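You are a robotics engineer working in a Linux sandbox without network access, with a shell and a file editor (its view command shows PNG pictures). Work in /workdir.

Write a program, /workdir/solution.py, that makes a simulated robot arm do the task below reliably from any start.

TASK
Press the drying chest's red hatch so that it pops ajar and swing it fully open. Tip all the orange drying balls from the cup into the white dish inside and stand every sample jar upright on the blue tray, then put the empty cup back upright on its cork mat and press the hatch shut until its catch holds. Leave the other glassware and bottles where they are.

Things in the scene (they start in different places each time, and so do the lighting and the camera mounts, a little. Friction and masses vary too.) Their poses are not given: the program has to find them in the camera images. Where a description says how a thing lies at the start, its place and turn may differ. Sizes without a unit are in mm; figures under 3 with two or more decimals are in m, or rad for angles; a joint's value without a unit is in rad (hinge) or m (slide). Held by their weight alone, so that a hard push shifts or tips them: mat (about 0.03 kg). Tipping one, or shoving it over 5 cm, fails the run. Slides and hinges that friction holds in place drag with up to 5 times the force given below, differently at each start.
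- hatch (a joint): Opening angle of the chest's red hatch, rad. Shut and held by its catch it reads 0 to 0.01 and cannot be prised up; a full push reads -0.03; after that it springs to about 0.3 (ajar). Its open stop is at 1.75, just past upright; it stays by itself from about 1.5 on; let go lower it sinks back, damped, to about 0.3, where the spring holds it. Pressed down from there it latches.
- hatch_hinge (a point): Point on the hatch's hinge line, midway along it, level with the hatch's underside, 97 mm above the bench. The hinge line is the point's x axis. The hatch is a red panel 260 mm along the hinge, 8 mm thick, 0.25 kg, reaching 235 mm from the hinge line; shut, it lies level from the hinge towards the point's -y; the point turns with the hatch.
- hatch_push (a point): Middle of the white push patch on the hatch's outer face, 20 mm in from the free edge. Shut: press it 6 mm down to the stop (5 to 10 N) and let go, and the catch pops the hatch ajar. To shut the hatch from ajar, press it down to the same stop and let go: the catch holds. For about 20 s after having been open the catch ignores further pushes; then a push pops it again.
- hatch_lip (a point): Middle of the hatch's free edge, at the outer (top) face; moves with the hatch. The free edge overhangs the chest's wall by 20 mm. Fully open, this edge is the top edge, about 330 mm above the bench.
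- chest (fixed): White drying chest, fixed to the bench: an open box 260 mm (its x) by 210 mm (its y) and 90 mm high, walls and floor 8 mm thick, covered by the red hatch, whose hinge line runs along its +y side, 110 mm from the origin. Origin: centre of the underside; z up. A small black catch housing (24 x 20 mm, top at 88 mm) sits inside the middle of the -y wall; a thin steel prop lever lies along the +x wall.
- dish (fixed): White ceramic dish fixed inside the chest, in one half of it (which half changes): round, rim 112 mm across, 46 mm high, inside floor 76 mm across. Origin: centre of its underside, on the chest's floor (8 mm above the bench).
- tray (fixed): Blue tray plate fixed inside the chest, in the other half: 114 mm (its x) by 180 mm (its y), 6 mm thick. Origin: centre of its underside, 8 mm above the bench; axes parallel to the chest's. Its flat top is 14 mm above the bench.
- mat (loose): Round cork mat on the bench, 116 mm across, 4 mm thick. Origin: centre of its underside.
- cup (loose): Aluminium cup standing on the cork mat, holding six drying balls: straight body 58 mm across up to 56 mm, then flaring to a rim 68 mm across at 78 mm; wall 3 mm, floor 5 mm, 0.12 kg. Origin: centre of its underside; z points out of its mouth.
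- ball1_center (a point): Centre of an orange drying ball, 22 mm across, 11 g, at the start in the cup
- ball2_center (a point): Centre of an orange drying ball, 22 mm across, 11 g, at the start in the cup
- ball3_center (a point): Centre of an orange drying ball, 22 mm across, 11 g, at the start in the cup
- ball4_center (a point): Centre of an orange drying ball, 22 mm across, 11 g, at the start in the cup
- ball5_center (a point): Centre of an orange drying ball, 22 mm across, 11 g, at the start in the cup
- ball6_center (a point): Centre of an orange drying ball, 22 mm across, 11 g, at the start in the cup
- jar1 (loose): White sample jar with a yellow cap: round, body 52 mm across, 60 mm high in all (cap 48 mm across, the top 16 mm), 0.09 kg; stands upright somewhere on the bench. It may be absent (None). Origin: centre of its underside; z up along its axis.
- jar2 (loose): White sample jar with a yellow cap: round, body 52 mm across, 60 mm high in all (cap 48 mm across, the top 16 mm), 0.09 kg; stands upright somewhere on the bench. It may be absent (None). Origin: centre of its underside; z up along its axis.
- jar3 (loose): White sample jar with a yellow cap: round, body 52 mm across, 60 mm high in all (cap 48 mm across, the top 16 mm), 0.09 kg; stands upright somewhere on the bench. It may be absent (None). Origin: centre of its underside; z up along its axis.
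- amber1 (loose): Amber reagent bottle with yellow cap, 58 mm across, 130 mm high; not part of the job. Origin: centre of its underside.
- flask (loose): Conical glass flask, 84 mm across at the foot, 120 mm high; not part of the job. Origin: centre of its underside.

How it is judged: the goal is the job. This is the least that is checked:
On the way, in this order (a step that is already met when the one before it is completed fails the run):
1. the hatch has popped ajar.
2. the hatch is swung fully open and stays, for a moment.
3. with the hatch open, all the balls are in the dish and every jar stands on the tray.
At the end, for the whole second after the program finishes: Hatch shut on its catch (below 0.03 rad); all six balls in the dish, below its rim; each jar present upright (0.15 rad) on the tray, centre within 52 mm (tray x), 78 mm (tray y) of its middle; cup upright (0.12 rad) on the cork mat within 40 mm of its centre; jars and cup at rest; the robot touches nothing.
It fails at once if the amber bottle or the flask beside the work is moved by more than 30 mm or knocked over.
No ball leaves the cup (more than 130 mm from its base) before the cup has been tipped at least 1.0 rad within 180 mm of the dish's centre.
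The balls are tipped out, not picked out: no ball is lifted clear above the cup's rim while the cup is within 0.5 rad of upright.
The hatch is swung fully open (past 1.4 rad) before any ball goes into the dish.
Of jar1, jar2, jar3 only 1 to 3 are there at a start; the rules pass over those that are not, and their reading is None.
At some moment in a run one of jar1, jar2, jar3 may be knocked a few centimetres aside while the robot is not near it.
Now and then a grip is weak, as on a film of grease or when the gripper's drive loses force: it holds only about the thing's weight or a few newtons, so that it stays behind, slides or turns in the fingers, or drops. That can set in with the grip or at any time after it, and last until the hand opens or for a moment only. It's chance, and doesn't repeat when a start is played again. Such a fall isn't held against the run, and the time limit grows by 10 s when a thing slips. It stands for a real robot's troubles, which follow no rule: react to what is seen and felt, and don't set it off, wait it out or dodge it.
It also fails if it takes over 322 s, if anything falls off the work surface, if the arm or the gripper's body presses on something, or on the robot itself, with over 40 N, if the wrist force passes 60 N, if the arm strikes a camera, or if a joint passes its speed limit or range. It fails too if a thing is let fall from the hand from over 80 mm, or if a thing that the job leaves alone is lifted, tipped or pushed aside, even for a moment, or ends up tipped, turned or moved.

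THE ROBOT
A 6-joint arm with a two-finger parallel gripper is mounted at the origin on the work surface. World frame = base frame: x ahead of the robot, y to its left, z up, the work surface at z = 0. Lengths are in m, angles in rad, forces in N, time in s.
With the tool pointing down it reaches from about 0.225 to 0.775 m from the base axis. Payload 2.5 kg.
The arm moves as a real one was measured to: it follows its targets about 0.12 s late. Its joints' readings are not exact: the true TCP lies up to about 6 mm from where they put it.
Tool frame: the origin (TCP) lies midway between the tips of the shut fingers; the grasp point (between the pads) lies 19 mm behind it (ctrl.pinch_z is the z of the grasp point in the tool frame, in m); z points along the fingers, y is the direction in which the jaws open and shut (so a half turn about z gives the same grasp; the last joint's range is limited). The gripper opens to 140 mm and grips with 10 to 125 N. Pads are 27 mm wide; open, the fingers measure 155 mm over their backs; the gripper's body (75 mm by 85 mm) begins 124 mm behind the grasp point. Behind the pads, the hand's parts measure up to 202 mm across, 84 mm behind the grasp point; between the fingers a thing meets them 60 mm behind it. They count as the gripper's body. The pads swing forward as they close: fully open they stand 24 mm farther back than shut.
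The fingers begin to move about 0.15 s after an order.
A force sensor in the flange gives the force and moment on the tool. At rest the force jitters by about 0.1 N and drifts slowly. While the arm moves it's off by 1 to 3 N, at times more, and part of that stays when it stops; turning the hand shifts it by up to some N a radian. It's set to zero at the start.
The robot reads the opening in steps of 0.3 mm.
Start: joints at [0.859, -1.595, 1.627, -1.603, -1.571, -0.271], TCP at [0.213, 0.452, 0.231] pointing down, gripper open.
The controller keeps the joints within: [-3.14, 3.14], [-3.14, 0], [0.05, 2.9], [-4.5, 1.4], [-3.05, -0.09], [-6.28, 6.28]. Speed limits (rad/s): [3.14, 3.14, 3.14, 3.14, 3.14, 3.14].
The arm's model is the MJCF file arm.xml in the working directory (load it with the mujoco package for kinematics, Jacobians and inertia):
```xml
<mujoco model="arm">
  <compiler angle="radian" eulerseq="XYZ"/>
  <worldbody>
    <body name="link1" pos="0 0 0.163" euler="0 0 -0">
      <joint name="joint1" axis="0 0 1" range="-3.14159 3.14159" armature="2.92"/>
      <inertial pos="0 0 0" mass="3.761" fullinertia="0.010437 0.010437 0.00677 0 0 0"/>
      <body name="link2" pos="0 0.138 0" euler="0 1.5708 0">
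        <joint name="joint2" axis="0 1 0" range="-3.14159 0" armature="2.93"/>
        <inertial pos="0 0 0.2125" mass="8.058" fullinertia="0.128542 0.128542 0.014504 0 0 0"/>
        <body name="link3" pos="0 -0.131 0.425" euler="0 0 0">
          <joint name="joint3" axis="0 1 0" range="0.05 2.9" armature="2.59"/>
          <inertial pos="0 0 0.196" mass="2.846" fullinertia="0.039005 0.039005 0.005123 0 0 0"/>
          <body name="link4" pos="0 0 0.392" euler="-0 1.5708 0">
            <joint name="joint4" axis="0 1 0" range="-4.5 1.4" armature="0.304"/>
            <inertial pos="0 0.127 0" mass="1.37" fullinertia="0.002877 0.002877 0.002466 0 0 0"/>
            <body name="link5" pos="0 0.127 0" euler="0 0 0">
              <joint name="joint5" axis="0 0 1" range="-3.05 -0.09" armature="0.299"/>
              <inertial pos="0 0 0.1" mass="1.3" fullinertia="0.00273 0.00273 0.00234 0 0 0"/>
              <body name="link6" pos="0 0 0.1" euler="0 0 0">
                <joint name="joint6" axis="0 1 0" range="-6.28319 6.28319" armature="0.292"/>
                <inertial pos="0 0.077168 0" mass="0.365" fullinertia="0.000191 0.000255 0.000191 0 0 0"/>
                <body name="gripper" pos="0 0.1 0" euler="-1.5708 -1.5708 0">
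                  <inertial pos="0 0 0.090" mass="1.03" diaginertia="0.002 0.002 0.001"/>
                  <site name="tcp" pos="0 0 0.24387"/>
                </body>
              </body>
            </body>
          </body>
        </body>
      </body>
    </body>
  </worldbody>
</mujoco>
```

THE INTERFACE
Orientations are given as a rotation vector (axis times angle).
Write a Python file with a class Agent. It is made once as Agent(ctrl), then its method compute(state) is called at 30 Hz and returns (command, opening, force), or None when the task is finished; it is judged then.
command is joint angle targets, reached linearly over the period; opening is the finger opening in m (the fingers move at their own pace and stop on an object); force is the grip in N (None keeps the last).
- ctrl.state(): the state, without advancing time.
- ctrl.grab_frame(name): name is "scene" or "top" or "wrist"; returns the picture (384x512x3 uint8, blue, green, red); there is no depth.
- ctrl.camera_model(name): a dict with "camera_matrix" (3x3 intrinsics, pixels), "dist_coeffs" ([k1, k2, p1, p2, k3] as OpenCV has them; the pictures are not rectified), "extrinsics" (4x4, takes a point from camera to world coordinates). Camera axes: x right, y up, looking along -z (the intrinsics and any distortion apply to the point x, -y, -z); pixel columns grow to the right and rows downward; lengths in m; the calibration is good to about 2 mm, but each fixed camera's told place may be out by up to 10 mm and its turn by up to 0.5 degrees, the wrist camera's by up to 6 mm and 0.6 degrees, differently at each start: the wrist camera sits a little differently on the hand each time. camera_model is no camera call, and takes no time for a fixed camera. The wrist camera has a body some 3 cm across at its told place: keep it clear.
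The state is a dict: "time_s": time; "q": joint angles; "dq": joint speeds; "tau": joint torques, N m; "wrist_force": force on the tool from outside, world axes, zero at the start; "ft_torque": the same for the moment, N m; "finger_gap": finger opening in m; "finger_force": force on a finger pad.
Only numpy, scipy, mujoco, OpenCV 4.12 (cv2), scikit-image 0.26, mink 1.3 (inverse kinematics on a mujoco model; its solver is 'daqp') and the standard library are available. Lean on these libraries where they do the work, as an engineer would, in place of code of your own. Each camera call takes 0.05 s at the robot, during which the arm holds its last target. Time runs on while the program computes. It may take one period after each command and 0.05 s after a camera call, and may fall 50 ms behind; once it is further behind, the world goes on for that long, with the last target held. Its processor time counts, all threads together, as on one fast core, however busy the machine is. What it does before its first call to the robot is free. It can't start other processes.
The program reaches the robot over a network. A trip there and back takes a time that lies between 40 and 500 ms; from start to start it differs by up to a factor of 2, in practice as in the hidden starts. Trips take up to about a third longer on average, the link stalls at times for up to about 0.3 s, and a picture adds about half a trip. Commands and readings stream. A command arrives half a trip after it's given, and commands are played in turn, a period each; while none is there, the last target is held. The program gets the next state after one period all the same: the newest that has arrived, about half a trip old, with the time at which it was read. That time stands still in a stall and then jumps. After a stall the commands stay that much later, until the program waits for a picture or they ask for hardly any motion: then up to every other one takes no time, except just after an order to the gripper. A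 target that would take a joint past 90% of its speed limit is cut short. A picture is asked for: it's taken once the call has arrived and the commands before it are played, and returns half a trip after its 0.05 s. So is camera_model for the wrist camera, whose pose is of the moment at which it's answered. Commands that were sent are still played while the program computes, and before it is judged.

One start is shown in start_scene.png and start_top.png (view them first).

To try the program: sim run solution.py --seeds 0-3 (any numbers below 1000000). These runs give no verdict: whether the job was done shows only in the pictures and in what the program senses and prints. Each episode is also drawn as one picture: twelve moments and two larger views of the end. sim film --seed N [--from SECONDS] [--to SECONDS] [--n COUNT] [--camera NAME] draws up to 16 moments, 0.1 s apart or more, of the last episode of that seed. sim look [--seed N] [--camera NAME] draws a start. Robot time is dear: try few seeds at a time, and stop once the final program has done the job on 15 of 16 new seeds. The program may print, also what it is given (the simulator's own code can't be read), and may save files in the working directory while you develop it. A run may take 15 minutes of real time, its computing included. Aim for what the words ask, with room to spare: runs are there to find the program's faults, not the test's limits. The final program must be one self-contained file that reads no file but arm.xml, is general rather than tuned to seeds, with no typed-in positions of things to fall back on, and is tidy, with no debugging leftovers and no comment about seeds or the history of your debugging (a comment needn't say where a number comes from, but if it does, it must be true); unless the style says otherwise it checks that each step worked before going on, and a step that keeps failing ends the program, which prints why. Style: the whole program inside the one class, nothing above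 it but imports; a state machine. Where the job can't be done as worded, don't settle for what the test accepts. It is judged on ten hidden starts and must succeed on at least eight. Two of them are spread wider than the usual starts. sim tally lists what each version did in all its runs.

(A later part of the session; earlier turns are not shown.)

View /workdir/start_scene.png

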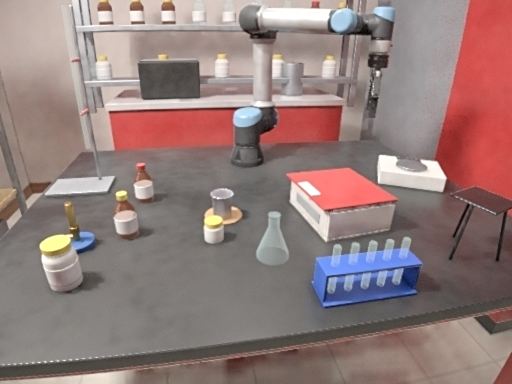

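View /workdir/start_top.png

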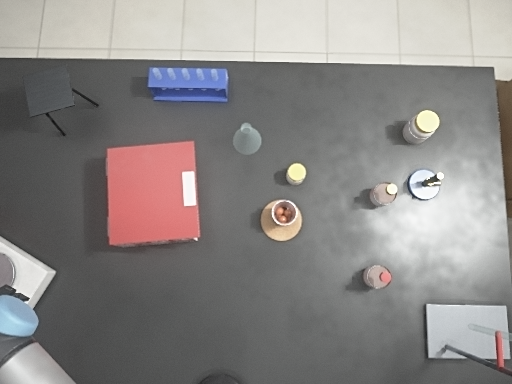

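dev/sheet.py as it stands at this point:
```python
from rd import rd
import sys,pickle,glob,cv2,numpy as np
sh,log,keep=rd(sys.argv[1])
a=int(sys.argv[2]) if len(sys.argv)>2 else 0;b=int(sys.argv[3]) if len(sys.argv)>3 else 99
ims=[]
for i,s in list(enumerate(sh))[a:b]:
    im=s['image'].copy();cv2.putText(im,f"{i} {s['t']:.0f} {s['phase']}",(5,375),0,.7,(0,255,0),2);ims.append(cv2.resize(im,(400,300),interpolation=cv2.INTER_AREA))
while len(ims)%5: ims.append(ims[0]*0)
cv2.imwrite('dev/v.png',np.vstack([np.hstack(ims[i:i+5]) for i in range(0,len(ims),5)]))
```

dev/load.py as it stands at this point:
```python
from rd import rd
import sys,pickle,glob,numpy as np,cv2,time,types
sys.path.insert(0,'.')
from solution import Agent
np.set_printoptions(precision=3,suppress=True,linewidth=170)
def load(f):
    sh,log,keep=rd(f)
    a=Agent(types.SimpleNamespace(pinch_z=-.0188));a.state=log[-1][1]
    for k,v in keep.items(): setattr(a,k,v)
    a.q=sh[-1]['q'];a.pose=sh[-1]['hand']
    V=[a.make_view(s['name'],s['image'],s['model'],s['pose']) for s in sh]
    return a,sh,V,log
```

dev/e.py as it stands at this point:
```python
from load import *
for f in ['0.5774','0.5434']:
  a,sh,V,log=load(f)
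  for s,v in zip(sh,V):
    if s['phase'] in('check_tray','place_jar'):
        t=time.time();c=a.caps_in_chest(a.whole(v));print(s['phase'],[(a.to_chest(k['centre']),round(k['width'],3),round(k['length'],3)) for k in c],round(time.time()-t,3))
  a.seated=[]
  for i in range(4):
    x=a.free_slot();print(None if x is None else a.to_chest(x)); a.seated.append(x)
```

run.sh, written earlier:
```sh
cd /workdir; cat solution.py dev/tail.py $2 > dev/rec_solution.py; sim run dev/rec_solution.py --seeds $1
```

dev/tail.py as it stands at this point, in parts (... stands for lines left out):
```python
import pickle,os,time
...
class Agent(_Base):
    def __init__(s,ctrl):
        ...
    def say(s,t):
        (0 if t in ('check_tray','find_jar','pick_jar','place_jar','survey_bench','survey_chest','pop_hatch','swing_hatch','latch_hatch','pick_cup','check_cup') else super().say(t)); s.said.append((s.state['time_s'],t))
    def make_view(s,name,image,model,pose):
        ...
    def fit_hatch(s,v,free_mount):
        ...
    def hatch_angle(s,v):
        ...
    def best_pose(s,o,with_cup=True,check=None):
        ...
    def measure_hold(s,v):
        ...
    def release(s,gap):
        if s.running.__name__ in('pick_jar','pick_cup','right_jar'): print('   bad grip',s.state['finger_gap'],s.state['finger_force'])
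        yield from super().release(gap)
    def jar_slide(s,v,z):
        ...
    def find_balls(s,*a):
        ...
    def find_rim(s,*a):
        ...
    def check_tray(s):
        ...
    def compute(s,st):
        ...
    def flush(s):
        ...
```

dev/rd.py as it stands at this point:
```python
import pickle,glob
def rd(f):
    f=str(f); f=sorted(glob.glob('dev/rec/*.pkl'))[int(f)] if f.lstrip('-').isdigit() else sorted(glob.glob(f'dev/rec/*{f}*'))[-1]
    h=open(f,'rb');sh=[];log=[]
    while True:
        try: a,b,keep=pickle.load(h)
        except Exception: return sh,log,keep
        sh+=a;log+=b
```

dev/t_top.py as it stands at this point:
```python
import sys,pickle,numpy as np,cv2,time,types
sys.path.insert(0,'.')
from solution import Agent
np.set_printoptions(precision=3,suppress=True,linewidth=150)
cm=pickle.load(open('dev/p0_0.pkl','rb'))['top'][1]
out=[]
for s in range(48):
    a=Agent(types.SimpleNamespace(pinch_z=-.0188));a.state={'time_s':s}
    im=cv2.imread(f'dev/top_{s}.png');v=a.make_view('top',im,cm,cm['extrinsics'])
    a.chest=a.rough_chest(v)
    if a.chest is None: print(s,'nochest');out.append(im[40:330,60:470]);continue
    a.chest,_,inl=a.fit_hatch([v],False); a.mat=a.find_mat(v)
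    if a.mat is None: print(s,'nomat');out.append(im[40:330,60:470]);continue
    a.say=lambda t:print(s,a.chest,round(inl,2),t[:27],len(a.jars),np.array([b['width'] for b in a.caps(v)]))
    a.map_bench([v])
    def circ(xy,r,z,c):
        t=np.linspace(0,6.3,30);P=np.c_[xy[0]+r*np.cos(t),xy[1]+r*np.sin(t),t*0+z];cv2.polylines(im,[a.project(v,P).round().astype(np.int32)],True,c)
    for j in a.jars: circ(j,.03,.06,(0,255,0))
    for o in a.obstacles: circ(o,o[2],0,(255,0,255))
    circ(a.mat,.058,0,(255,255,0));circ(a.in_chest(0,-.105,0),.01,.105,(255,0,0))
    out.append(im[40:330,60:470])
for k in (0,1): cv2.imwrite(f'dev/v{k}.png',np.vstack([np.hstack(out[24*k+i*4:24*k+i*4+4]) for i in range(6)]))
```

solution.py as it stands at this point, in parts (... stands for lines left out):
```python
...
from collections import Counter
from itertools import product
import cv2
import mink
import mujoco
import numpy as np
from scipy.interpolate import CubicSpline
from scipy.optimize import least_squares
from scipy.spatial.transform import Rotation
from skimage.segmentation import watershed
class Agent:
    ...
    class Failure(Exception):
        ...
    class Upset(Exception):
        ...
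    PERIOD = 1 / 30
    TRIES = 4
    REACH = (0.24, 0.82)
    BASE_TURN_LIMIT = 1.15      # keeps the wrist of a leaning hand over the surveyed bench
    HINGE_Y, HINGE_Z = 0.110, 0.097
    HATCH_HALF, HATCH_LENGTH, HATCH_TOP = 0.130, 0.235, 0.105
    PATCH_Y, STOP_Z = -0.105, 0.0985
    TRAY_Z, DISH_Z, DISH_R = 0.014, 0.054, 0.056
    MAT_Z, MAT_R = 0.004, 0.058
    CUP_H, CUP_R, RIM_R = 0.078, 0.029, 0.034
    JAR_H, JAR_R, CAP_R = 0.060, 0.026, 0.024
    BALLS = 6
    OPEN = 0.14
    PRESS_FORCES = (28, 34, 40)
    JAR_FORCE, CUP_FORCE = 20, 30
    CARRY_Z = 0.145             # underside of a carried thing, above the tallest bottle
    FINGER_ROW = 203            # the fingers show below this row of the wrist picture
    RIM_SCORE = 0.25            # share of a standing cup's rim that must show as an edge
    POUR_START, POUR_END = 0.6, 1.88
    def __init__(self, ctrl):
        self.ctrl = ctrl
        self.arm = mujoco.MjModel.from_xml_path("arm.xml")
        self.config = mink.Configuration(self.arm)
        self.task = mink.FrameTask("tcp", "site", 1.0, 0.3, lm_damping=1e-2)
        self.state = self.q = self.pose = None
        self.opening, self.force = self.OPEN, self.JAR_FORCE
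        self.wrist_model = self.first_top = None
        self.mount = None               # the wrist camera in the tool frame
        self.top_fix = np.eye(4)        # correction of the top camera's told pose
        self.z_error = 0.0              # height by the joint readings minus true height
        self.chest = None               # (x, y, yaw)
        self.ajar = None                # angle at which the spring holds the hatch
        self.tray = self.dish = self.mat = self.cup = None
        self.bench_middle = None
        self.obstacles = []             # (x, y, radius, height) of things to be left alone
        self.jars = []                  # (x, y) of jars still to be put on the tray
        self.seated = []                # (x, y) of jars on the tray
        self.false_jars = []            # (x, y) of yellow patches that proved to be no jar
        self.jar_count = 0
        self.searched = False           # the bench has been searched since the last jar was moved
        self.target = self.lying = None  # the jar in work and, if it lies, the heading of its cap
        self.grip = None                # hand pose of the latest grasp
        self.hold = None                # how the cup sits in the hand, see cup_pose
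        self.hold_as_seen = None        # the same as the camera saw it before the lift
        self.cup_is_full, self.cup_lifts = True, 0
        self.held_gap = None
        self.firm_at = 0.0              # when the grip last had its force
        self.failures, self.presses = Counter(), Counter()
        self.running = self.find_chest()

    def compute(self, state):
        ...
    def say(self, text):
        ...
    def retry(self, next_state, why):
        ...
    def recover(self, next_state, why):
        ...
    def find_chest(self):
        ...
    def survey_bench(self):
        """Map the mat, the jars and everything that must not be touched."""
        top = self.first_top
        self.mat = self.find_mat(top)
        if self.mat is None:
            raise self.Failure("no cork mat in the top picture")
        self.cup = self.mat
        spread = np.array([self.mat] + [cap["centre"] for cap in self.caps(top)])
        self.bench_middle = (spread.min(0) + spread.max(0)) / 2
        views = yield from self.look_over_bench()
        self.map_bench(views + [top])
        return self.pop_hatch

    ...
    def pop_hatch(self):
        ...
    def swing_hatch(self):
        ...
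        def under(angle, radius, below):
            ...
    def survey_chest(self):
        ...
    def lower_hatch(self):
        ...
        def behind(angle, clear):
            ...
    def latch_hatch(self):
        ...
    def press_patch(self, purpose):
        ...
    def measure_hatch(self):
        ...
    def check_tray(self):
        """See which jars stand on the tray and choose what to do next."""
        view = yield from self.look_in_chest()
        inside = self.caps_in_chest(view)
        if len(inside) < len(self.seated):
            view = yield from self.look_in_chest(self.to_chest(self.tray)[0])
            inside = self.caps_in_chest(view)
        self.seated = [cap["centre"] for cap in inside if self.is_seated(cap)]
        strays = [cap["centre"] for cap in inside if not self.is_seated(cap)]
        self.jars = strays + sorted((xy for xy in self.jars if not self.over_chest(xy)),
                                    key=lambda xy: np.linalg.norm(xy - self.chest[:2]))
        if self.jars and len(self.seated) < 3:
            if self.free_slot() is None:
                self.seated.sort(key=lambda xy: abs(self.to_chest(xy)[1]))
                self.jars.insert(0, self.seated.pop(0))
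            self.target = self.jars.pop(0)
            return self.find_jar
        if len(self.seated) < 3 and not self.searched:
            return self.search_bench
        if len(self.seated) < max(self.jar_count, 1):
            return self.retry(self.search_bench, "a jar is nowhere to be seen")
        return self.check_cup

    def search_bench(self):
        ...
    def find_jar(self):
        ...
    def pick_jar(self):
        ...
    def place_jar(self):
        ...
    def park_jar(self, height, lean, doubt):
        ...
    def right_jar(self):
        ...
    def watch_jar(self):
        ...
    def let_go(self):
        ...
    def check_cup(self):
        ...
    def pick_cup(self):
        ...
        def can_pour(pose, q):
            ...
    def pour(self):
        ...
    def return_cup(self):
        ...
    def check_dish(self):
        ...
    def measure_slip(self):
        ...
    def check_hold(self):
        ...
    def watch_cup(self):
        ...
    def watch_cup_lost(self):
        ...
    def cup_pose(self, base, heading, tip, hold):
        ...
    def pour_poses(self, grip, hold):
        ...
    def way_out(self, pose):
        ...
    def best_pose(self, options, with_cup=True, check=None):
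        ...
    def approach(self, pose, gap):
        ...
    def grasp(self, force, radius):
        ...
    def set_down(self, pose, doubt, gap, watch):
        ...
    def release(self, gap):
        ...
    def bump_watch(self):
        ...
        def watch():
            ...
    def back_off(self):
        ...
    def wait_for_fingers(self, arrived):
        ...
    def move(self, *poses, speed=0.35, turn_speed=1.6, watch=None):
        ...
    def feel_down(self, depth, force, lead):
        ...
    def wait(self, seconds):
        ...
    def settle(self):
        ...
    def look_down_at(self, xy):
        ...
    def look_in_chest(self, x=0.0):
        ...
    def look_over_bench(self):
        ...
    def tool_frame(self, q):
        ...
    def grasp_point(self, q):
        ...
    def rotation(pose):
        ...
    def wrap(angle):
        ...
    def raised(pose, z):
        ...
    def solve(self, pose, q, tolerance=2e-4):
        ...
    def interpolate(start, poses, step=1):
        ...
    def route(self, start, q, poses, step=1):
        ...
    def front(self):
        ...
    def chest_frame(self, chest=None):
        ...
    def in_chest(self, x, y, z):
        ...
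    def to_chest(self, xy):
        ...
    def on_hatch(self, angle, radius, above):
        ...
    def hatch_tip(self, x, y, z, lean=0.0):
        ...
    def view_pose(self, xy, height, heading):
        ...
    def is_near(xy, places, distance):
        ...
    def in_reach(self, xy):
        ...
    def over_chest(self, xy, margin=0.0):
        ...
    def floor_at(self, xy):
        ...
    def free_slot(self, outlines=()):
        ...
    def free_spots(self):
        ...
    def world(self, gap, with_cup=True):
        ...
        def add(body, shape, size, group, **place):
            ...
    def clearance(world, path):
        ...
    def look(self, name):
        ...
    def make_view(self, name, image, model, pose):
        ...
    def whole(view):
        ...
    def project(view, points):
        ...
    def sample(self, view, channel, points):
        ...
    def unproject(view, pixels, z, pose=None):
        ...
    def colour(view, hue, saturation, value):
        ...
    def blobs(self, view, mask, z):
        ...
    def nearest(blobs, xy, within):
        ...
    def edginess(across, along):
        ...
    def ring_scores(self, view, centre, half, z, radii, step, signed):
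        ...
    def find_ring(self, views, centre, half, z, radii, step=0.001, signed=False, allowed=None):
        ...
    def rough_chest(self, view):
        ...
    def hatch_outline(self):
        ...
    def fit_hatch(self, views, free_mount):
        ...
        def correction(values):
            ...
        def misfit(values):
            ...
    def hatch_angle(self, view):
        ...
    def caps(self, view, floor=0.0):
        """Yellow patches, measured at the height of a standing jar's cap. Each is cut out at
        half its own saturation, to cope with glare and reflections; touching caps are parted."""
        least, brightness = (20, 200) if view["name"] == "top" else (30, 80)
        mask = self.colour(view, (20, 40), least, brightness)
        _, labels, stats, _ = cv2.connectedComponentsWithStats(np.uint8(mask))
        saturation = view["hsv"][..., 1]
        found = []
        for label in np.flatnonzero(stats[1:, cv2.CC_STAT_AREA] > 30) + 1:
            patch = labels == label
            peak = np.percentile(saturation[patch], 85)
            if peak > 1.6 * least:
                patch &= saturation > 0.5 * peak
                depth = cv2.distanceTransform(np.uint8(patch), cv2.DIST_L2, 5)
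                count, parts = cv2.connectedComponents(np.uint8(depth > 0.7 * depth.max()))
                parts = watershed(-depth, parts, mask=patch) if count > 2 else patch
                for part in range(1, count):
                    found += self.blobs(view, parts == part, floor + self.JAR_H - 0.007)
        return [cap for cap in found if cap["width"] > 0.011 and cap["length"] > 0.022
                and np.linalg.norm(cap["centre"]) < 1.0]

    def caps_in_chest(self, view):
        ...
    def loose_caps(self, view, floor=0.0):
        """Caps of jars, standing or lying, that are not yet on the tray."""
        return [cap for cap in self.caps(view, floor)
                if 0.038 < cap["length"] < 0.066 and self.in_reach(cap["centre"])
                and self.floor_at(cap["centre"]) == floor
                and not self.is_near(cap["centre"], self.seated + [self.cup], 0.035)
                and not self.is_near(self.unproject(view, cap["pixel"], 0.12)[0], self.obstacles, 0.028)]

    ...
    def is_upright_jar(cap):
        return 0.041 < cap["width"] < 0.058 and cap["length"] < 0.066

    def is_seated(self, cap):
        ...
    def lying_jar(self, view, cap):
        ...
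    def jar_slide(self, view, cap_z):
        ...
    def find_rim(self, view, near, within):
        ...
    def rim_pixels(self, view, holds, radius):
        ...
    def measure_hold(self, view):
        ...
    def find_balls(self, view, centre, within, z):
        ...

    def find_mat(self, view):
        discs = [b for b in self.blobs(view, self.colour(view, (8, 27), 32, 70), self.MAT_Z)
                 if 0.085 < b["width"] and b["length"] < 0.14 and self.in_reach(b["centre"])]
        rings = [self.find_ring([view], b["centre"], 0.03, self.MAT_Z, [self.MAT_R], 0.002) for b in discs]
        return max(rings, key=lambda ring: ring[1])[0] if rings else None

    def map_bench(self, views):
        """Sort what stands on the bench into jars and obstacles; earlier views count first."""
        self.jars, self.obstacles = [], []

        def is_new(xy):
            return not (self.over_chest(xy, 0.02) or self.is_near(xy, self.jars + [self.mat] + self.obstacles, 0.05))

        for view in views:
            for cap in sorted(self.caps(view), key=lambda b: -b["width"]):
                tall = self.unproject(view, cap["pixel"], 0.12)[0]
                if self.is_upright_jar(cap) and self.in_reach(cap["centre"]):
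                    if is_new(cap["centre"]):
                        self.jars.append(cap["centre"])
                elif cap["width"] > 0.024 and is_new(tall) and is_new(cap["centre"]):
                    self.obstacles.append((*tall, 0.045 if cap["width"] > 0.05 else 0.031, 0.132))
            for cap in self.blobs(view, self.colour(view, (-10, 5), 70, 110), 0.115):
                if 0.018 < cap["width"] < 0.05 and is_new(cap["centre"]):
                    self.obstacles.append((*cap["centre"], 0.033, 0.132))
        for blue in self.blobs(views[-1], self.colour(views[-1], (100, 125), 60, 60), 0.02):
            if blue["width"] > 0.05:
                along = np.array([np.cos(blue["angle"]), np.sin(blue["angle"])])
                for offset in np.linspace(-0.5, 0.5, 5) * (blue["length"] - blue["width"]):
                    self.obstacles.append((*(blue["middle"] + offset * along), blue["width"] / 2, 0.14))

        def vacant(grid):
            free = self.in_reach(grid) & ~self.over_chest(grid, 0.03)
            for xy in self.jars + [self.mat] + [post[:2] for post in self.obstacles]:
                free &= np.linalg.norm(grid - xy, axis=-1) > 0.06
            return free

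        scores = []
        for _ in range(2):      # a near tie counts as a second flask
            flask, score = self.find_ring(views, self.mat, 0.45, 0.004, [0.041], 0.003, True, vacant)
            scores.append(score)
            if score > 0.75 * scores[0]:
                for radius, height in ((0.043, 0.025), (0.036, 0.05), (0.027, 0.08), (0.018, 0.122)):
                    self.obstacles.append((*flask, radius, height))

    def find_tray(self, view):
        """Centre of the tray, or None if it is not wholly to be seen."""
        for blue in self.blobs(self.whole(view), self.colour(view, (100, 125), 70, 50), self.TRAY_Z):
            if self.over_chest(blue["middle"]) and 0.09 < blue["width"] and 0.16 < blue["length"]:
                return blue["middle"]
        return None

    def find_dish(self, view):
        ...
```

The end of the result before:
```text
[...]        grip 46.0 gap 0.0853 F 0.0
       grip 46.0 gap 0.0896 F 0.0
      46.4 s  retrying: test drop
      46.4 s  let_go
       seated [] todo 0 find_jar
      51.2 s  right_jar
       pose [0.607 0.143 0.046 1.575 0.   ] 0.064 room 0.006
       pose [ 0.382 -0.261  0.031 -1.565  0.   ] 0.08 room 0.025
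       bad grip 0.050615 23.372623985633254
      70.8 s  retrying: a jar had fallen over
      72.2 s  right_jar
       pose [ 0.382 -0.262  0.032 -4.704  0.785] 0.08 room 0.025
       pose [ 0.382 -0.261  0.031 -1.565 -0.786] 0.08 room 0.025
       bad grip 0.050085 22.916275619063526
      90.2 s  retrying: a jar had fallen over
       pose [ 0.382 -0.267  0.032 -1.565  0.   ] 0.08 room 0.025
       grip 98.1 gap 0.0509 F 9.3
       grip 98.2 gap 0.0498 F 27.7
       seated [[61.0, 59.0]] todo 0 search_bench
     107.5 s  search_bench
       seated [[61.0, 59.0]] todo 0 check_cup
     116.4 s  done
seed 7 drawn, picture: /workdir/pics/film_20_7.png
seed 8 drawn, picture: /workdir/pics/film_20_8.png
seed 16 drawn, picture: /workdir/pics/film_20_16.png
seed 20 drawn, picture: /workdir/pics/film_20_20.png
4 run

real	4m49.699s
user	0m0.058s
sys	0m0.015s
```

```bash
cd /workdir; python dev/sheet.py ree937 0 15; cat > dev/e.py <<'E'
from load import *
a,sh,V,log=load('ree937')
print(np.array(a.obstacles))
for s,v in list(zip(sh,V))[:14]:
    print(s['phase'],[(k['centre'],round(k['width'],3),round(k['length'],3),v['hsv'][int(k['pixel'][1]),int(k['pixel'][0])]) for k in a.caps(v)])
E
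python dev/e.py | sed 's/np.float64//g;s/array//g;s/, dtype=uint8//g'
```

View /workdir/dev/v.png

```text
[[ 0.608 -0.376  0.031  0.132]
 [ 0.599 -0.566  0.031  0.132]
 [ 0.365 -0.452  0.033  0.132]
 [ 0.77  -0.536  0.045  0.132]
 [ 0.601 -0.555  0.043  0.14 ]
 [ 0.601 -0.554  0.043  0.14 ]
 [ 0.601 -0.553  0.043  0.14 ]
 [ 0.601 -0.552  0.043  0.14 ]
 [ 0.601 -0.551  0.043  0.14 ]
 [ 0.885  0.063  0.06   0.14 ]
 [ 0.885  0.095  0.06   0.14 ]
 [ 0.885  0.128  0.06   0.14 ]
 [ 0.884  0.16   0.06   0.14 ]
 [ 0.884  0.193  0.06   0.14 ]
 [ 0.722 -0.035  0.043  0.025]
 [ 0.722 -0.035  0.036  0.05 ]
 [ 0.722 -0.035  0.027  0.08 ]
 [ 0.722 -0.035  0.018  0.122]]
find_chest [(([ 0.787, -0.569]), (0.062), (0.066), ([ 30,  64, 246])), (([ 0.619, -0.4  ]), (0.028), (0.031), ([ 30,  59, 247])), (([ 0.488, -0.338]), (0.046), (0.049), ([ 30,  49, 246]))]
find_chest []
find_chest []
find_chest []
survey_bench [(([ 0.615, -0.376]), (0.035), (0.035), ([ 27, 111, 241])), (([ 0.604, -0.596]), (0.025), (0.027), ([ 34,  73, 255])), (([ 0.489, -0.329]), (0.05), (0.053), ([ 27, 114, 242]))]
survey_bench [(([ 0.777, -0.561]), (0.072), (0.078), ([ 28,  96, 245])), (([ 0.584, -0.377]), (0.035), (0.038), ([ 27, 110, 242])), (([ 0.487, -0.33 ]), (0.055), (0.057), ([ 27, 112, 242]))]
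pop_hatch []
swing_hatch []
survey_chest []
check_tray []
find_jar [(([ 0.493, -0.322]), (0.054), (0.072), ([ 33,  98, 255]))]
check_tray []
search_bench [(([ 0.615, -0.377]), (0.034), (0.035), ([ 27, 110, 241])), (([ 0.605, -0.596]), (0.026), (0.027), ([ 34,  73, 255])), (([ 0.489, -0.329]), (0.05), (0.053), ([ 27, 113, 243]))]
search_bench [(([ 0.777, -0.561]), (0.073), (0.079), ([ 28,  96, 245])), (([ 0.584, -0.377]), (0.035), (0.038), ([ 27, 109, 241])), (([ 0.487, -0.33 ]), (0.055), (0.058), ([ 27, 112, 241]))]
```

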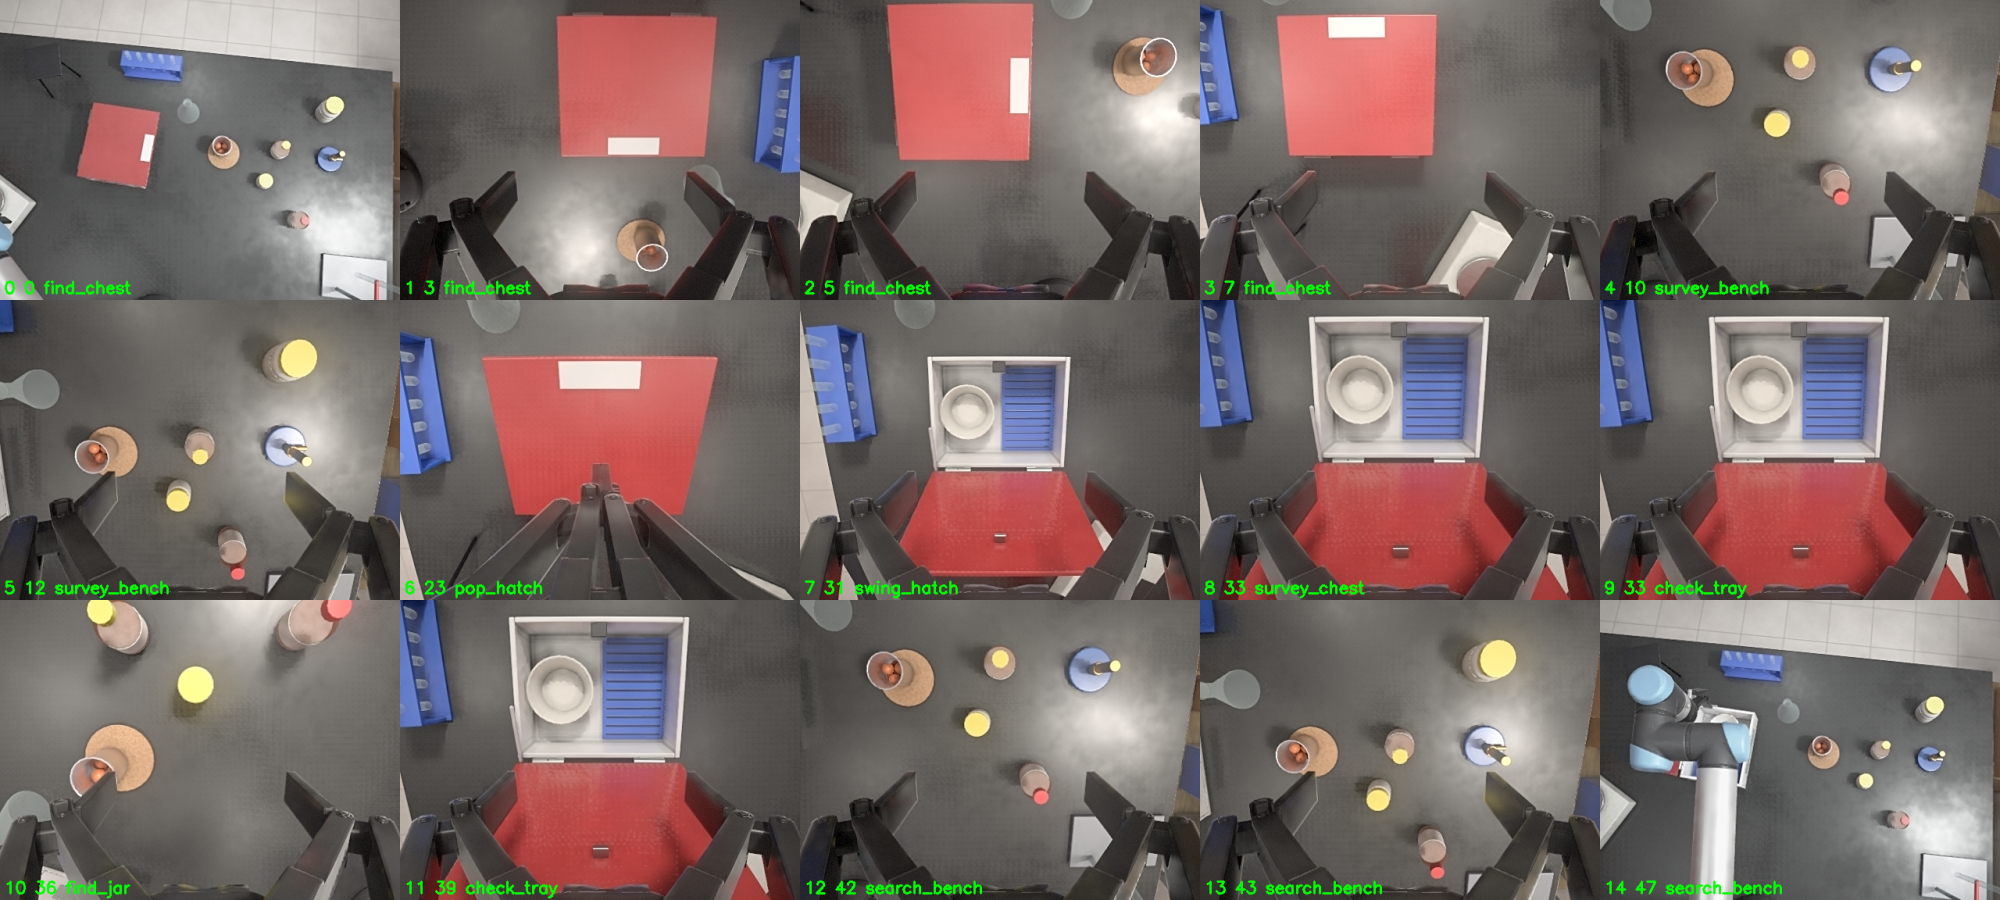

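```bash
cd /workdir; python - <<'E'
s=open('solution.py').read()
def rep(a,b):
    global s
    assert a in s,a
    s=s.replace(a,b)
rep('''        saturation = view["hsv"][..., 1]
''','''        chroma = np.ptp(view["image"], axis=2)
''')
rep("peak = np.percentile(saturation[patch], 85)","peak = np.percentile(chroma[patch], 90)")
rep("if peak > 1.6 * least:","if peak > 1.4 * least:")
rep("patch &= saturation > 0.5 * peak","patch &= chroma > 0.5 * peak")
rep("half its own saturation,","half its own chroma,")
rep('''            return self.retry(self.search_bench, "a jar is nowhere''','''            self.false_jars = []
            return self.retry(self.search_bench, "a jar is nowhere''')
open('solution.py','w').write(s)
s=open('dev/tail.py').read()
s=s.replace("'pick_cup','right_jar'","'pick_cup'")
open('dev/tail.py','w').write(s)
E
cat > dev/e.py <<'E'
from load import *
n=len(glob.glob('dev/rec/*.pkl'))
for i in range(2,n):
  a,sh,V,log=load(i)
  print(i,end=' ')
  for s,v in zip(sh,V):
    if s['phase'] in('find_jar',) or (s['phase']=='pick_jar' and s['gap']>.13):
        k=a.nearest(a.caps(v,a.floor_at(v['pose'][:2,3])),v['pose'][:2,3],.1); print('F',k and (round(k['width']*1e3),round(k['length']*1e3)),end=' ')
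    elif s['phase']=='pick_jar':
        k=a.nearest(a.caps(a.whole(v),a.floor_at(s['hand'][:2])),s['hand'][:2],.1); print('P',k and ((k['centre']-s['hand'][:2])*1e3).round(),end=' ')
    elif s['phase']=='check_tray': print('T',[(round(k['width']*1e3),round(k['length']*1e3)) for k in a.caps_in_chest(v)],end=' ')
  print()
E
python dev/e.py; sed -i 's/a.say=lambda t:print(s,a.chest,round(inl,2),t\[:27\],len(a.jars),np.array(\[b\[.width.\] for b in a.caps(v)\]))//; s/    a.map_bench(\[v\])/    a.map_bench([v]);print(s,len(a.jars),end="; ")/' dev/t_top.py; python dev/t_top.py
```

View /workdir/dev/v1.png

```text
2 F (49, 50) F (47, 48) F (48, 48) F (47, 48) F (47, 48) 
3 F (48, 48) F (49, 49) F (47, 48) F (47, 48) 
4 F (47, 48) 
5 F (48, 49) F (48, 49) 
6 T [] F (49, 49) F (48, 48) T [(48, 48)] F (47, 49) T [(47, 49), (48, 48)] F (47, 48) T [(47, 49), (47, 47), (48, 49)] 
7 T [] F (48, 48) T [(47, 49)] F (48, 48) T [(48, 48), (47, 49)] F (48, 48) T [(48, 49), (47, 48), (48, 48)] 
8 T [] F (47, 49) F (48, 48) P [2. 2.] T [] T [] F (17, 46) F (48, 48) P [2. 2.] T [(47, 47)] T [(47, 47)] 
9 T [] F (48, 49) F (48, 48) P [-0.  0.] T [(17, 42)] F (17, 43) F (18, 45) F (48, 48) P [-0. -0.] T [(47, 47)] T [(47, 47)] 
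10 T [] F (49, 50) P [-1.  0.] T [(15, 43)] F (16, 43) F (18, 46) F (49, 50) P [-1.  0.] T [(47, 48)] T [(47, 48)] 
11 T [] F (50, 50) T [] T [] T [] T [] T [] 
0 3; 1 1; 2 3; 3 3; 4 3; 5 3; 6 1; 7 1; 8 1; 9 3; 10 2; 11 0; 12 2; 13 2; 14 3; 15 2; 16 1; 17 2; 18 3; 19 2; 20 1; 21 1; 22 2; 23 1; 24 2; 25 1; 26 1; 27 1; 28 3; 29 3; 30 2; 31 1; 32 3; 33 2; 34 1; 35 1; 36 3; 37 2; 38 3; 39 3; 40 1; 41 1; 42 2; 43 2; 44 3; 45 1; 46 2; 47 2;
```

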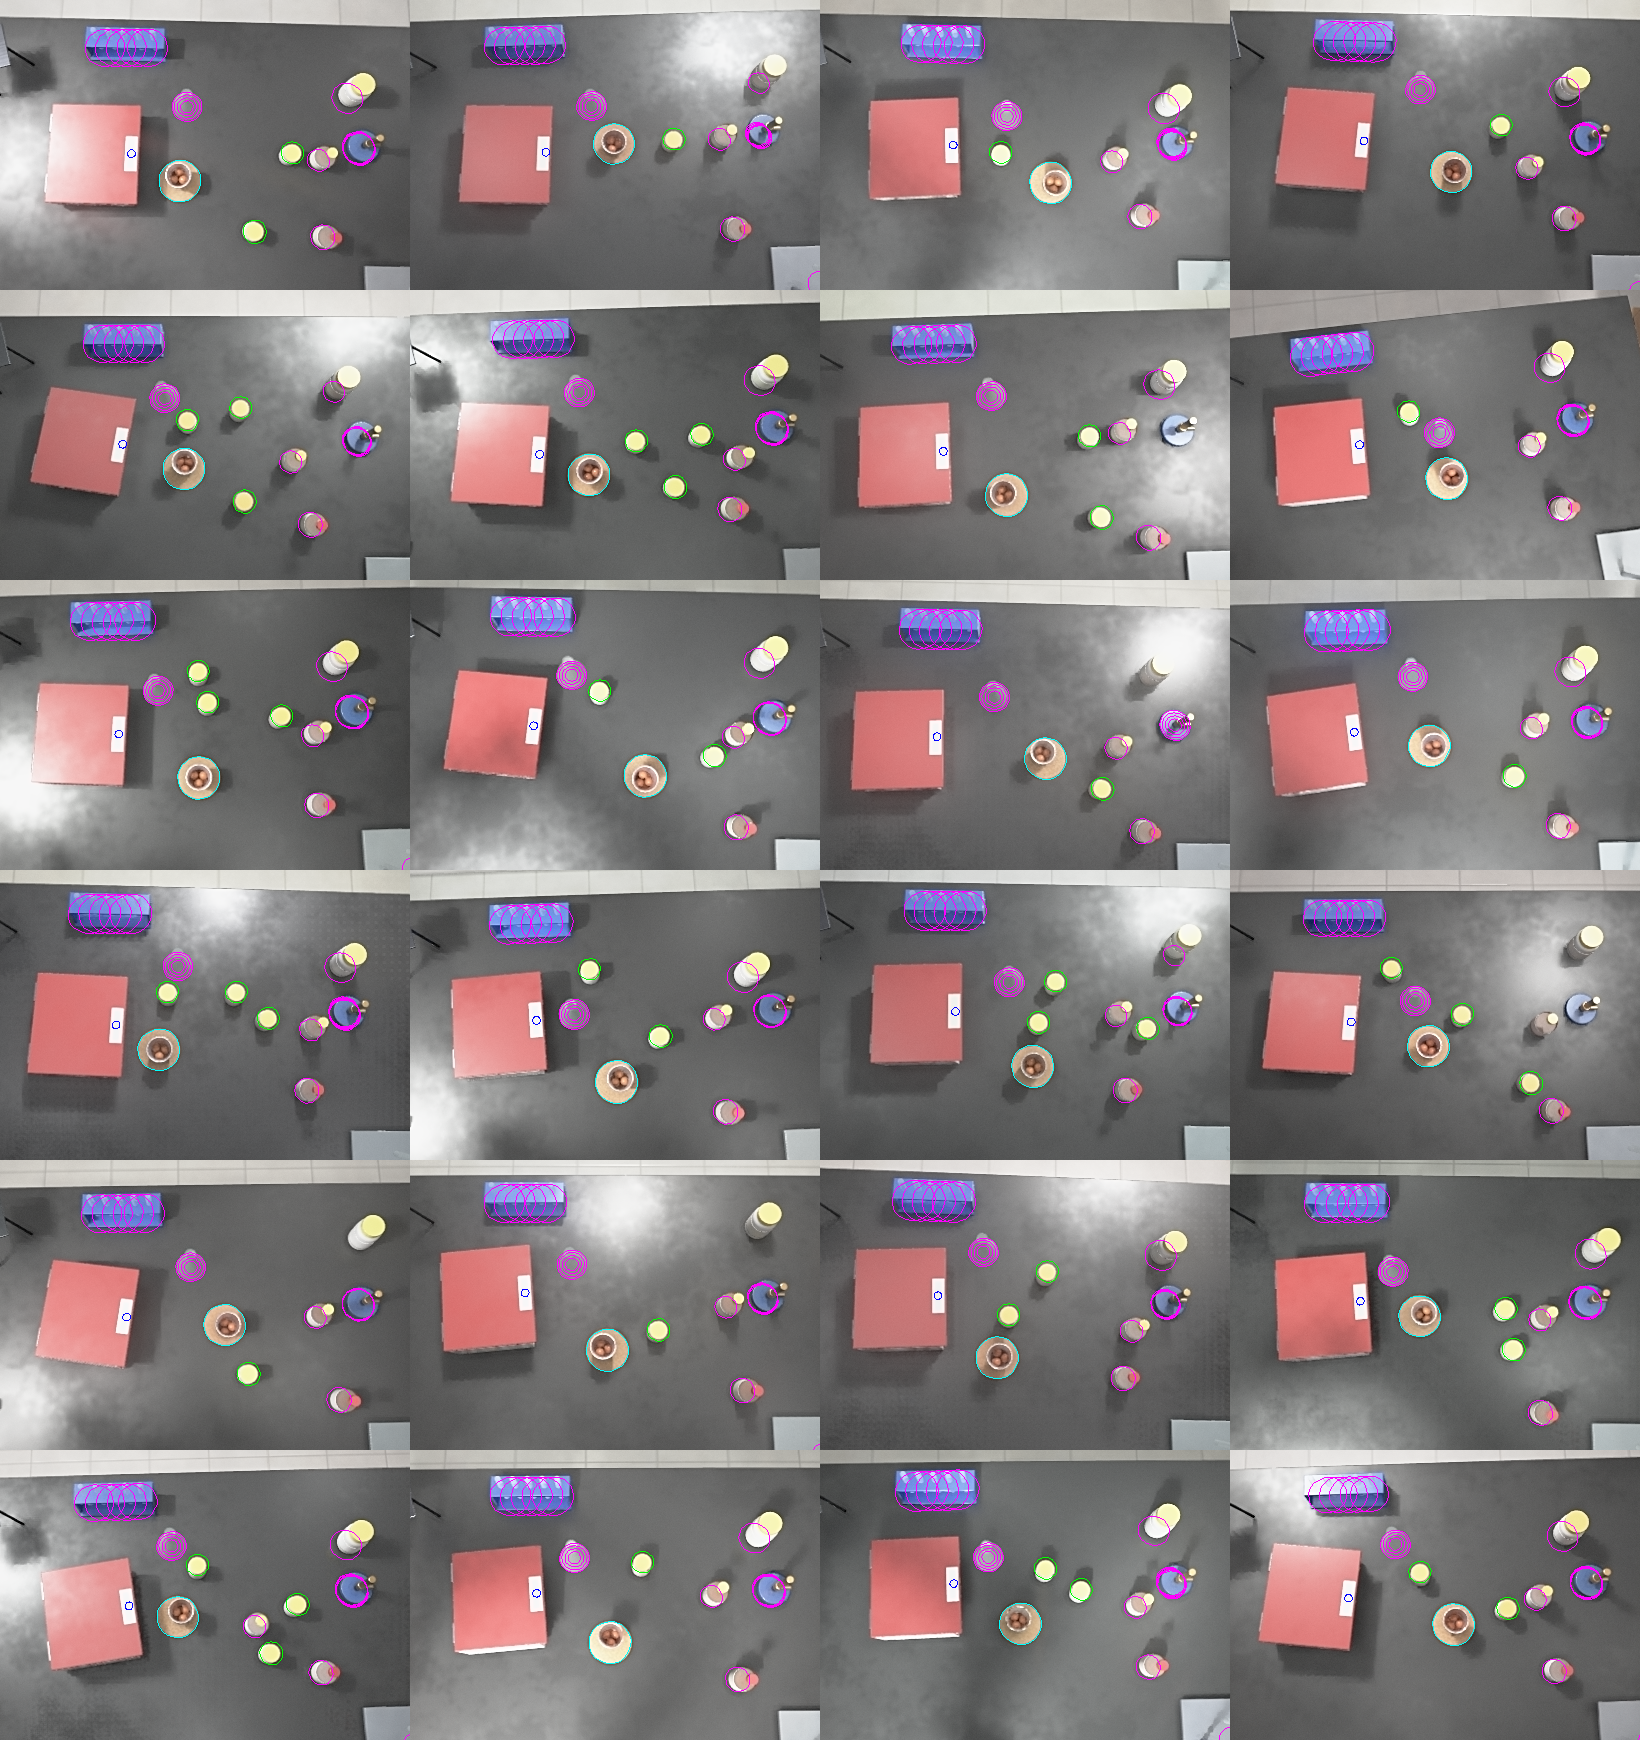

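```bash
cd /workdir; python - <<'E'
s=open('solution.py').read()
def between(a,b,new):
    global s
    i=s.index(a); j=s.index(b,i); s=s[:i]+new+s[j:]
def rep(a,b):
    global s
    assert a in s,a
    s=s.replace(a,b)
rep("self.map_bench(views + [top])","self.map_bench(views, top)")
between("    def map_bench","    def find_tray",'''    def map_bench(self, close_views, top):
        """Sort what stands on the bench into jars and obstacles; the close views count first."""
        self.jars, self.obstacles = [], []

        def is_new(xy):
            known = self.jars + [self.mat] + self.obstacles
            return not (self.over_chest(xy, 0.02) or self.is_near(xy, known, 0.05))

        for views in (close_views, [top]):
            caps = [(view, cap) for view in views for cap in self.caps(view)]
            for _, cap in caps:
                if self.is_upright_jar(cap) and self.in_reach(cap["centre"]) and is_new(cap["centre"]):
                    self.jars.append(cap["centre"])
            for view, cap in caps:
                bottle = self.unproject(view, cap["pixel"], self.BOTTLE_CAP_Z)[0]
                if cap["width"] > 0.023 and is_new(bottle) and not self.is_near(cap["centre"], self.jars, 0.03):
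                    self.obstacles.append((*bottle, 0.045 if cap["width"] > 0.05 else 0.031, self.BOTTLE_H))
            for view in views:
                for cap in self.blobs(view, self.colour(view, (-10, 5), 70, 110), self.BOTTLE_CAP_Z):
                    if 0.018 < cap["width"] < 0.05 and is_new(cap["centre"]):
                        self.obstacles.append((*cap["centre"], 0.033, self.BOTTLE_H))
        for blue in self.blobs(top, self.colour(top, (100, 125), 60, 60), 0.02):
            if blue["width"] > 0.05:
                along = np.array([np.cos(blue["angle"]), np.sin(blue["angle"])])
                for offset in np.linspace(-0.5, 0.5, 5) * (blue["length"] - blue["width"]):
                    self.obstacles.append((*(blue["middle"] + offset * along), blue["width"] / 2, 0.14))
        self.map_flask(close_views + [top])

    def map_flask(self, views):
        """Find the flask by the faint disc of its foot; a near tie counts as a second flask."""
        def vacant(grid):
            free = self.in_reach(grid) & ~self.over_chest(grid, 0.03)
            for place in self.jars + [self.mat] + self.obstacles:
                free &= np.linalg.norm(grid - place[:2], axis=-1) > 0.06
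            return free

        best = 0
        for _ in range(2):
            flask, score = self.find_ring(views, self.mat, 0.45, 0.004, [0.041], 0.003, True, vacant)
            best = max(best, score)
            if score > 0.75 * best:
                self.obstacles += [(*flask, radius, height) for radius, height in self.FLASK_STEPS]

''')
rep("    BALLS = 6\n","    BOTTLE_H, BOTTLE_CAP_Z = 0.132, 0.12\n    FLASK_STEPS = ((0.043, 0.025), (0.036, 0.05), (0.027, 0.08), (0.018, 0.122))    # (radius, height)\n    BALLS = 6\n")
rep('cap["pixel"], 0.12)[0]','cap["pixel"], self.BOTTLE_CAP_Z)[0]')
rep('0.041 < cap["width"] < 0.058 and','0.041 < cap["width"] < 0.060 and')
open('solution.py','w').write(s)
E
time bash dev/run.sh 11,13,16,18,28,33,38,45 | grep -v "^   *rec\b.*xx\|seated\|angle\|  pour$\|return_cup$\|check_dish$\|drawn"
```

```text
seed 11: ran (157.77 s, 1.51 s of it while the program computed)
  peaks (forces smoothed over 0.04 s; joint_speed as a share of its limit): {'wrist_N': 35.23, 'joint_speed': 0.53}
  printed:
       rec r96aac
       fit [ 0.5368  0.1904 -0.1395] [-1.5  5.   0.4] [0.07 0.39 0.24] 1.0
       pose [ 0.562 -0.208  0.032 -1.448  0.   ] 0.08 room 0.025
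       pose [ 0.467 -0.311  0.032 -1.71   0.   ] 0.08 room 0.025
       pose [ 0.628 -0.382  0.032 -1.71   0.   ] 0.08 room 0.025
       rim [-0.01   0.006] 0.53
       balls 5
       pose [ 0.444 -0.021  0.039 -4.066 -0.96 ] 0.086 room 0.025
       hold [-0.    -0.002 -0.016] 0.0 px
       hold [ 0.001 -0.002 -0.016] 0.3 px
       hold [ 0.001 -0.    -0.016] 3.3 px
       hold [ 0.    -0.002 -0.024] 0.6 px
       pose [ 0.454 -0.027  0.039 -4.066 -0.96 ] 0.086 room 0.025
       rim [-0.001  0.   ] 0.51
       balls 0
       balls 6
     138.8 s  lower_hatch
     156.3 s  done
seed 13: ran (124.95 s, 1.35 s of it while the program computed)
  peaks (forces smoothed over 0.04 s; joint_speed as a share of its limit): {'wrist_N': 35.44, 'joint_speed': 0.53}
  printed:
       rec re84f9
       fit [ 0.5737  0.2097 -0.0743] [-4.2  0.6 -5.5] [-0.09  0.14 -0.07] 1.0
       pose [ 0.585 -0.026  0.032 -1.645  0.   ] 0.08 room 0.025
       pose [ 0.604 -0.268  0.032 -1.645  0.   ] 0.08 room 0.025
      74.5 s  search_bench
       rim [ 0.008 -0.002] 0.51
       balls 6
       pose [ 0.445 -0.07   0.039 -1.121 -0.96 ] 0.086 room 0.025
       hold [ 0.005 -0.006  0.024] 0.0 px
       hold [ 0.005 -0.006  0.024] 0.0 px
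       hold [ 0.003 -0.002  0.   ] 2.6 px
       hold [ 0.003 -0.005  0.016] 1.0 px
       pose [ 0.437 -0.068  0.039 -1.121 -0.96 ] 0.086 room 0.025
       rim [-0.001 -0.001] 0.49
       balls 0
       balls 5
     119.4 s  retrying: not all the balls are in the dish
       balls 5
     120.7 s  retrying: not all the balls are in the dish
       balls 5
     121.9 s  retrying: not all the balls are in the dish
       balls 5
     123.5 s  giving up: not all the balls are in the dish
seed 16: ran (115.22 s, 1.34 s of it while the program computed)
  peaks (forces smoothed over 0.04 s; joint_speed as a share of its limit): {'wrist_N': 33.22, 'joint_speed': 0.53}
  printed:
       rec r3a161
       fit [ 0.5586  0.1866 -0.0476] [ 0.   4.9 -4.5] [0.11 0.08 0.04] 1.0
       pose [ 0.492 -0.33   0.032 -1.357  0.   ] 0.08 room 0.025
      52.5 s  search_bench
       rim [0.011 0.011] 0.55
       balls 6
       pose [ 0.594 -0.169  0.039 -1.357 -0.96 ] 0.086 room 0.025
       hold [ 0.002 -0.006  0.024] 0.0 px
       hold [ 0.002 -0.006  0.024] 0.0 px
       hold [ 0.003 -0.004  0.024] 3.3 px
       hold [-0.    -0.004  0.008] 0.6 px
       pose [ 0.583 -0.18   0.039 -1.357 -0.96 ] 0.086 room 0.025
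       rim [-0.001 -0.001] 0.53
       balls 0
       balls 6
      97.2 s  lower_hatch
     113.8 s  done
seed 18: ran (145.32 s, 1.54 s of it while the program computed)
  peaks (forces smoothed over 0.04 s; joint_speed as a share of its limit): {'wrist_N': 41.35, 'joint_speed': 0.53}
  printed:
       rec r8ec36
       fit [ 0.5505  0.202  -0.1288] [-1.5  3.7 -5.3] [ 0.2  -0.01  0.06] 1.0
       pose [ 0.505 -0.265  0.032 -1.7    0.   ] 0.08 room 0.025
       pose [ 0.364 -0.254  0.032 -1.7    0.   ] 0.08 room 0.025
       slide 0.002
       pose [ 0.508 -0.454  0.032 -1.438  0.   ] 0.08 room 0.025
       rim [ 0.011 -0.011] 0.57
       balls 6
       pose [ 0.522 -0.087  0.039 -1.176 -0.96 ] 0.086 room 0.025
       hold [ 0.003 -0.004  0.008] 0.0 px
       hold [ 0.003 -0.004  0.008] 0.0 px
       hold [ 0.003 -0.004  0.032] 1.6 px
       hold [ 0.001 -0.002 -0.016] 1.0 px
       pose [ 0.516 -0.081  0.039 -1.176 -0.96 ] 0.086 room 0.024
       rim [ 0.004 -0.007] 0.48
       balls 0
       balls 6
     127.5 s  lower_hatch
     143.9 s  done
seed 28: ran (137.17 s, 1.55 s of it while the program computed)
  peaks (forces smoothed over 0.04 s; joint_speed as a share of its limit): {'wrist_N': 38.3, 'joint_speed': 0.54}
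  printed:
       rec r23c4e
       fit [ 0.5732  0.2114 -0.1434] [ 2.  -3.  -1.5] [-0.23  0.15 -0.16] 0.86
       pose [ 0.635 -0.068  0.032 -2.238  0.   ] 0.08 room 0.025
       pose [ 0.636 -0.246  0.032 -1.714  0.   ] 0.08 room 0.025
       pose [ 0.414 -0.221  0.032 -1.714  0.   ] 0.08 room 0.025
       slide 0.002
       rim [ 0.011 -0.004] 0.57
       balls 4
       pose [ 0.518 -0.062  0.039 -0.929 -0.96 ] 0.086 room 0.025
       hold [ 0.003 -0.005  0.024] 0.0 px
       hold [ 0.003 -0.005  0.024] 0.0 px
       hold [ 0.003 -0.001 -0.016] 3.2 px
       hold [ 0.003 -0.006  0.016] 1.3 px
       pose [ 0.507 -0.058  0.039 -0.929 -0.96 ] 0.086 room 0.025
       rim [-0.001 -0.001] 0.54
       balls 0
       balls 6
     134.8 s  lower_hatch
     135.7 s  giving up: cannot reach [ 0.6   0.4   0.38 -1.71  0.  ]
seed 33: ran (178.16 s, 1.45 s of it while the program computed)
  peaks (forces smoothed over 0.04 s; joint_speed as a share of its limit): {'wrist_N': 33.8, 'joint_speed': 0.54}
  printed:
       rec r921c2
       fit [ 0.5523  0.194  -0.0742] [-2.  -4.5 -3.8] [-0.13 -0.32  0.32] 0.98
       pose [ 0.652 -0.076  0.032 -1.645  0.   ] 0.08 room 0.025
       pose [ 0.481 -0.382  0.032 -1.383  0.   ] 0.08 room 0.025
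       pose [ 0.546  0.267  0.072 -1.645  0.   ] 0.08 room 0.008
       grip 78.4 gap 0.0477 F 17.6
       grip 78.4 gap 0.0472 F 28.2
     113.7 s  search_bench
       rim [-0.012  0.007] 0.56
       balls 6
       pose [ 0.417 -0.198  0.039 -1.383 -0.96 ] 0.086 room 0.025
       hold [ 0.003 -0.006  0.008] 0.0 px
       hold [ 0.001 -0.004  0.   ] 0.7 px
       hold [ 0.003 -0.005  0.032] 2.0 px
       hold [ 0.    -0.002 -0.04 ] 1.6 px
       pose [ 0.429 -0.205  0.039 -1.383 -0.96 ] 0.086 room 0.025
       rim [-0.001 -0.001] 0.52
       balls 0
       balls 6
     159.7 s  lower_hatch
     176.7 s  done
seed 38: ran (145.87 s, 1.55 s of it while the program computed)
  peaks (forces smoothed over 0.04 s; joint_speed as a share of its limit): {'wrist_N': 36.71, 'joint_speed': 0.53}
  printed:
       rec rafea1
       fit [0.5546 0.1766 0.0393] [-2.2  4.2 -3.3] [ 0.07 -0.09  0.16] 1.0
       pose [ 0.539 -0.152  0.032 -1.008  0.   ] 0.08 room 0.025
       pose [ 0.654 -0.198  0.032 -1.532  0.   ] 0.08 room 0.025
       pose [ 0.527 -0.446  0.032 -1.793  0.   ] 0.08 room 0.025
       rim [-0.003  0.001] 0.49
       balls 5
       pose [ 0.422 -0.139  0.039 -1.27  -0.96 ] 0.086 room 0.025
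       hold [ 0.001 -0.003 -0.024] 0.0 px
       hold [ 0.001 -0.004  0.   ] 0.6 px
       hold [ 0.004 -0.003  0.   ] 4.2 px
       hold [ 0.001 -0.004 -0.016] 1.1 px
       pose [ 0.425 -0.14   0.039 -1.27  -0.96 ] 0.086 room 0.025
       rim [-0.001 -0.001] 0.47
       balls 0
       balls 6
     127.7 s  lower_hatch
     144.4 s  done
seed 45: ran (114.44 s, 1.38 s of it while the program computed)
  peaks (forces smoothed over 0.04 s; joint_speed as a share of its limit): {'wrist_N': 32.79, 'joint_speed': 0.54}
  printed:
       rec r3eb12
       fit [0.559  0.192  0.0905] [1.1 3.2 0.6] [ 0.03  0.37 -0.03] 1.0
       pose [ 0.647 -0.252  0.032 -1.48   0.   ] 0.08 room 0.025
      52.9 s  search_bench
       rim [ 0.011 -0.001] 0.54
       balls 6
       pose [ 0.462 -0.106  0.039 -0.957 -0.96 ] 0.086 room 0.025
       hold [ 0.002 -0.004  0.   ] 0.0 px
       hold [ 0.003 -0.006  0.016] 0.5 px
       hold [ 0.003 -0.004  0.024] 1.8 px
       hold [ 0.001 -0.002 -0.016] 0.6 px
       pose [ 0.451 -0.105  0.039 -0.957 -0.96 ] 0.086 room 0.025
       rim [-0.002 -0.002] 0.49
       balls 0
       balls 6
      96.4 s  lower_hatch
     112.9 s  done
8 run

real	11m11.073s
user	0m0.054s
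sys	0m0.028s
```

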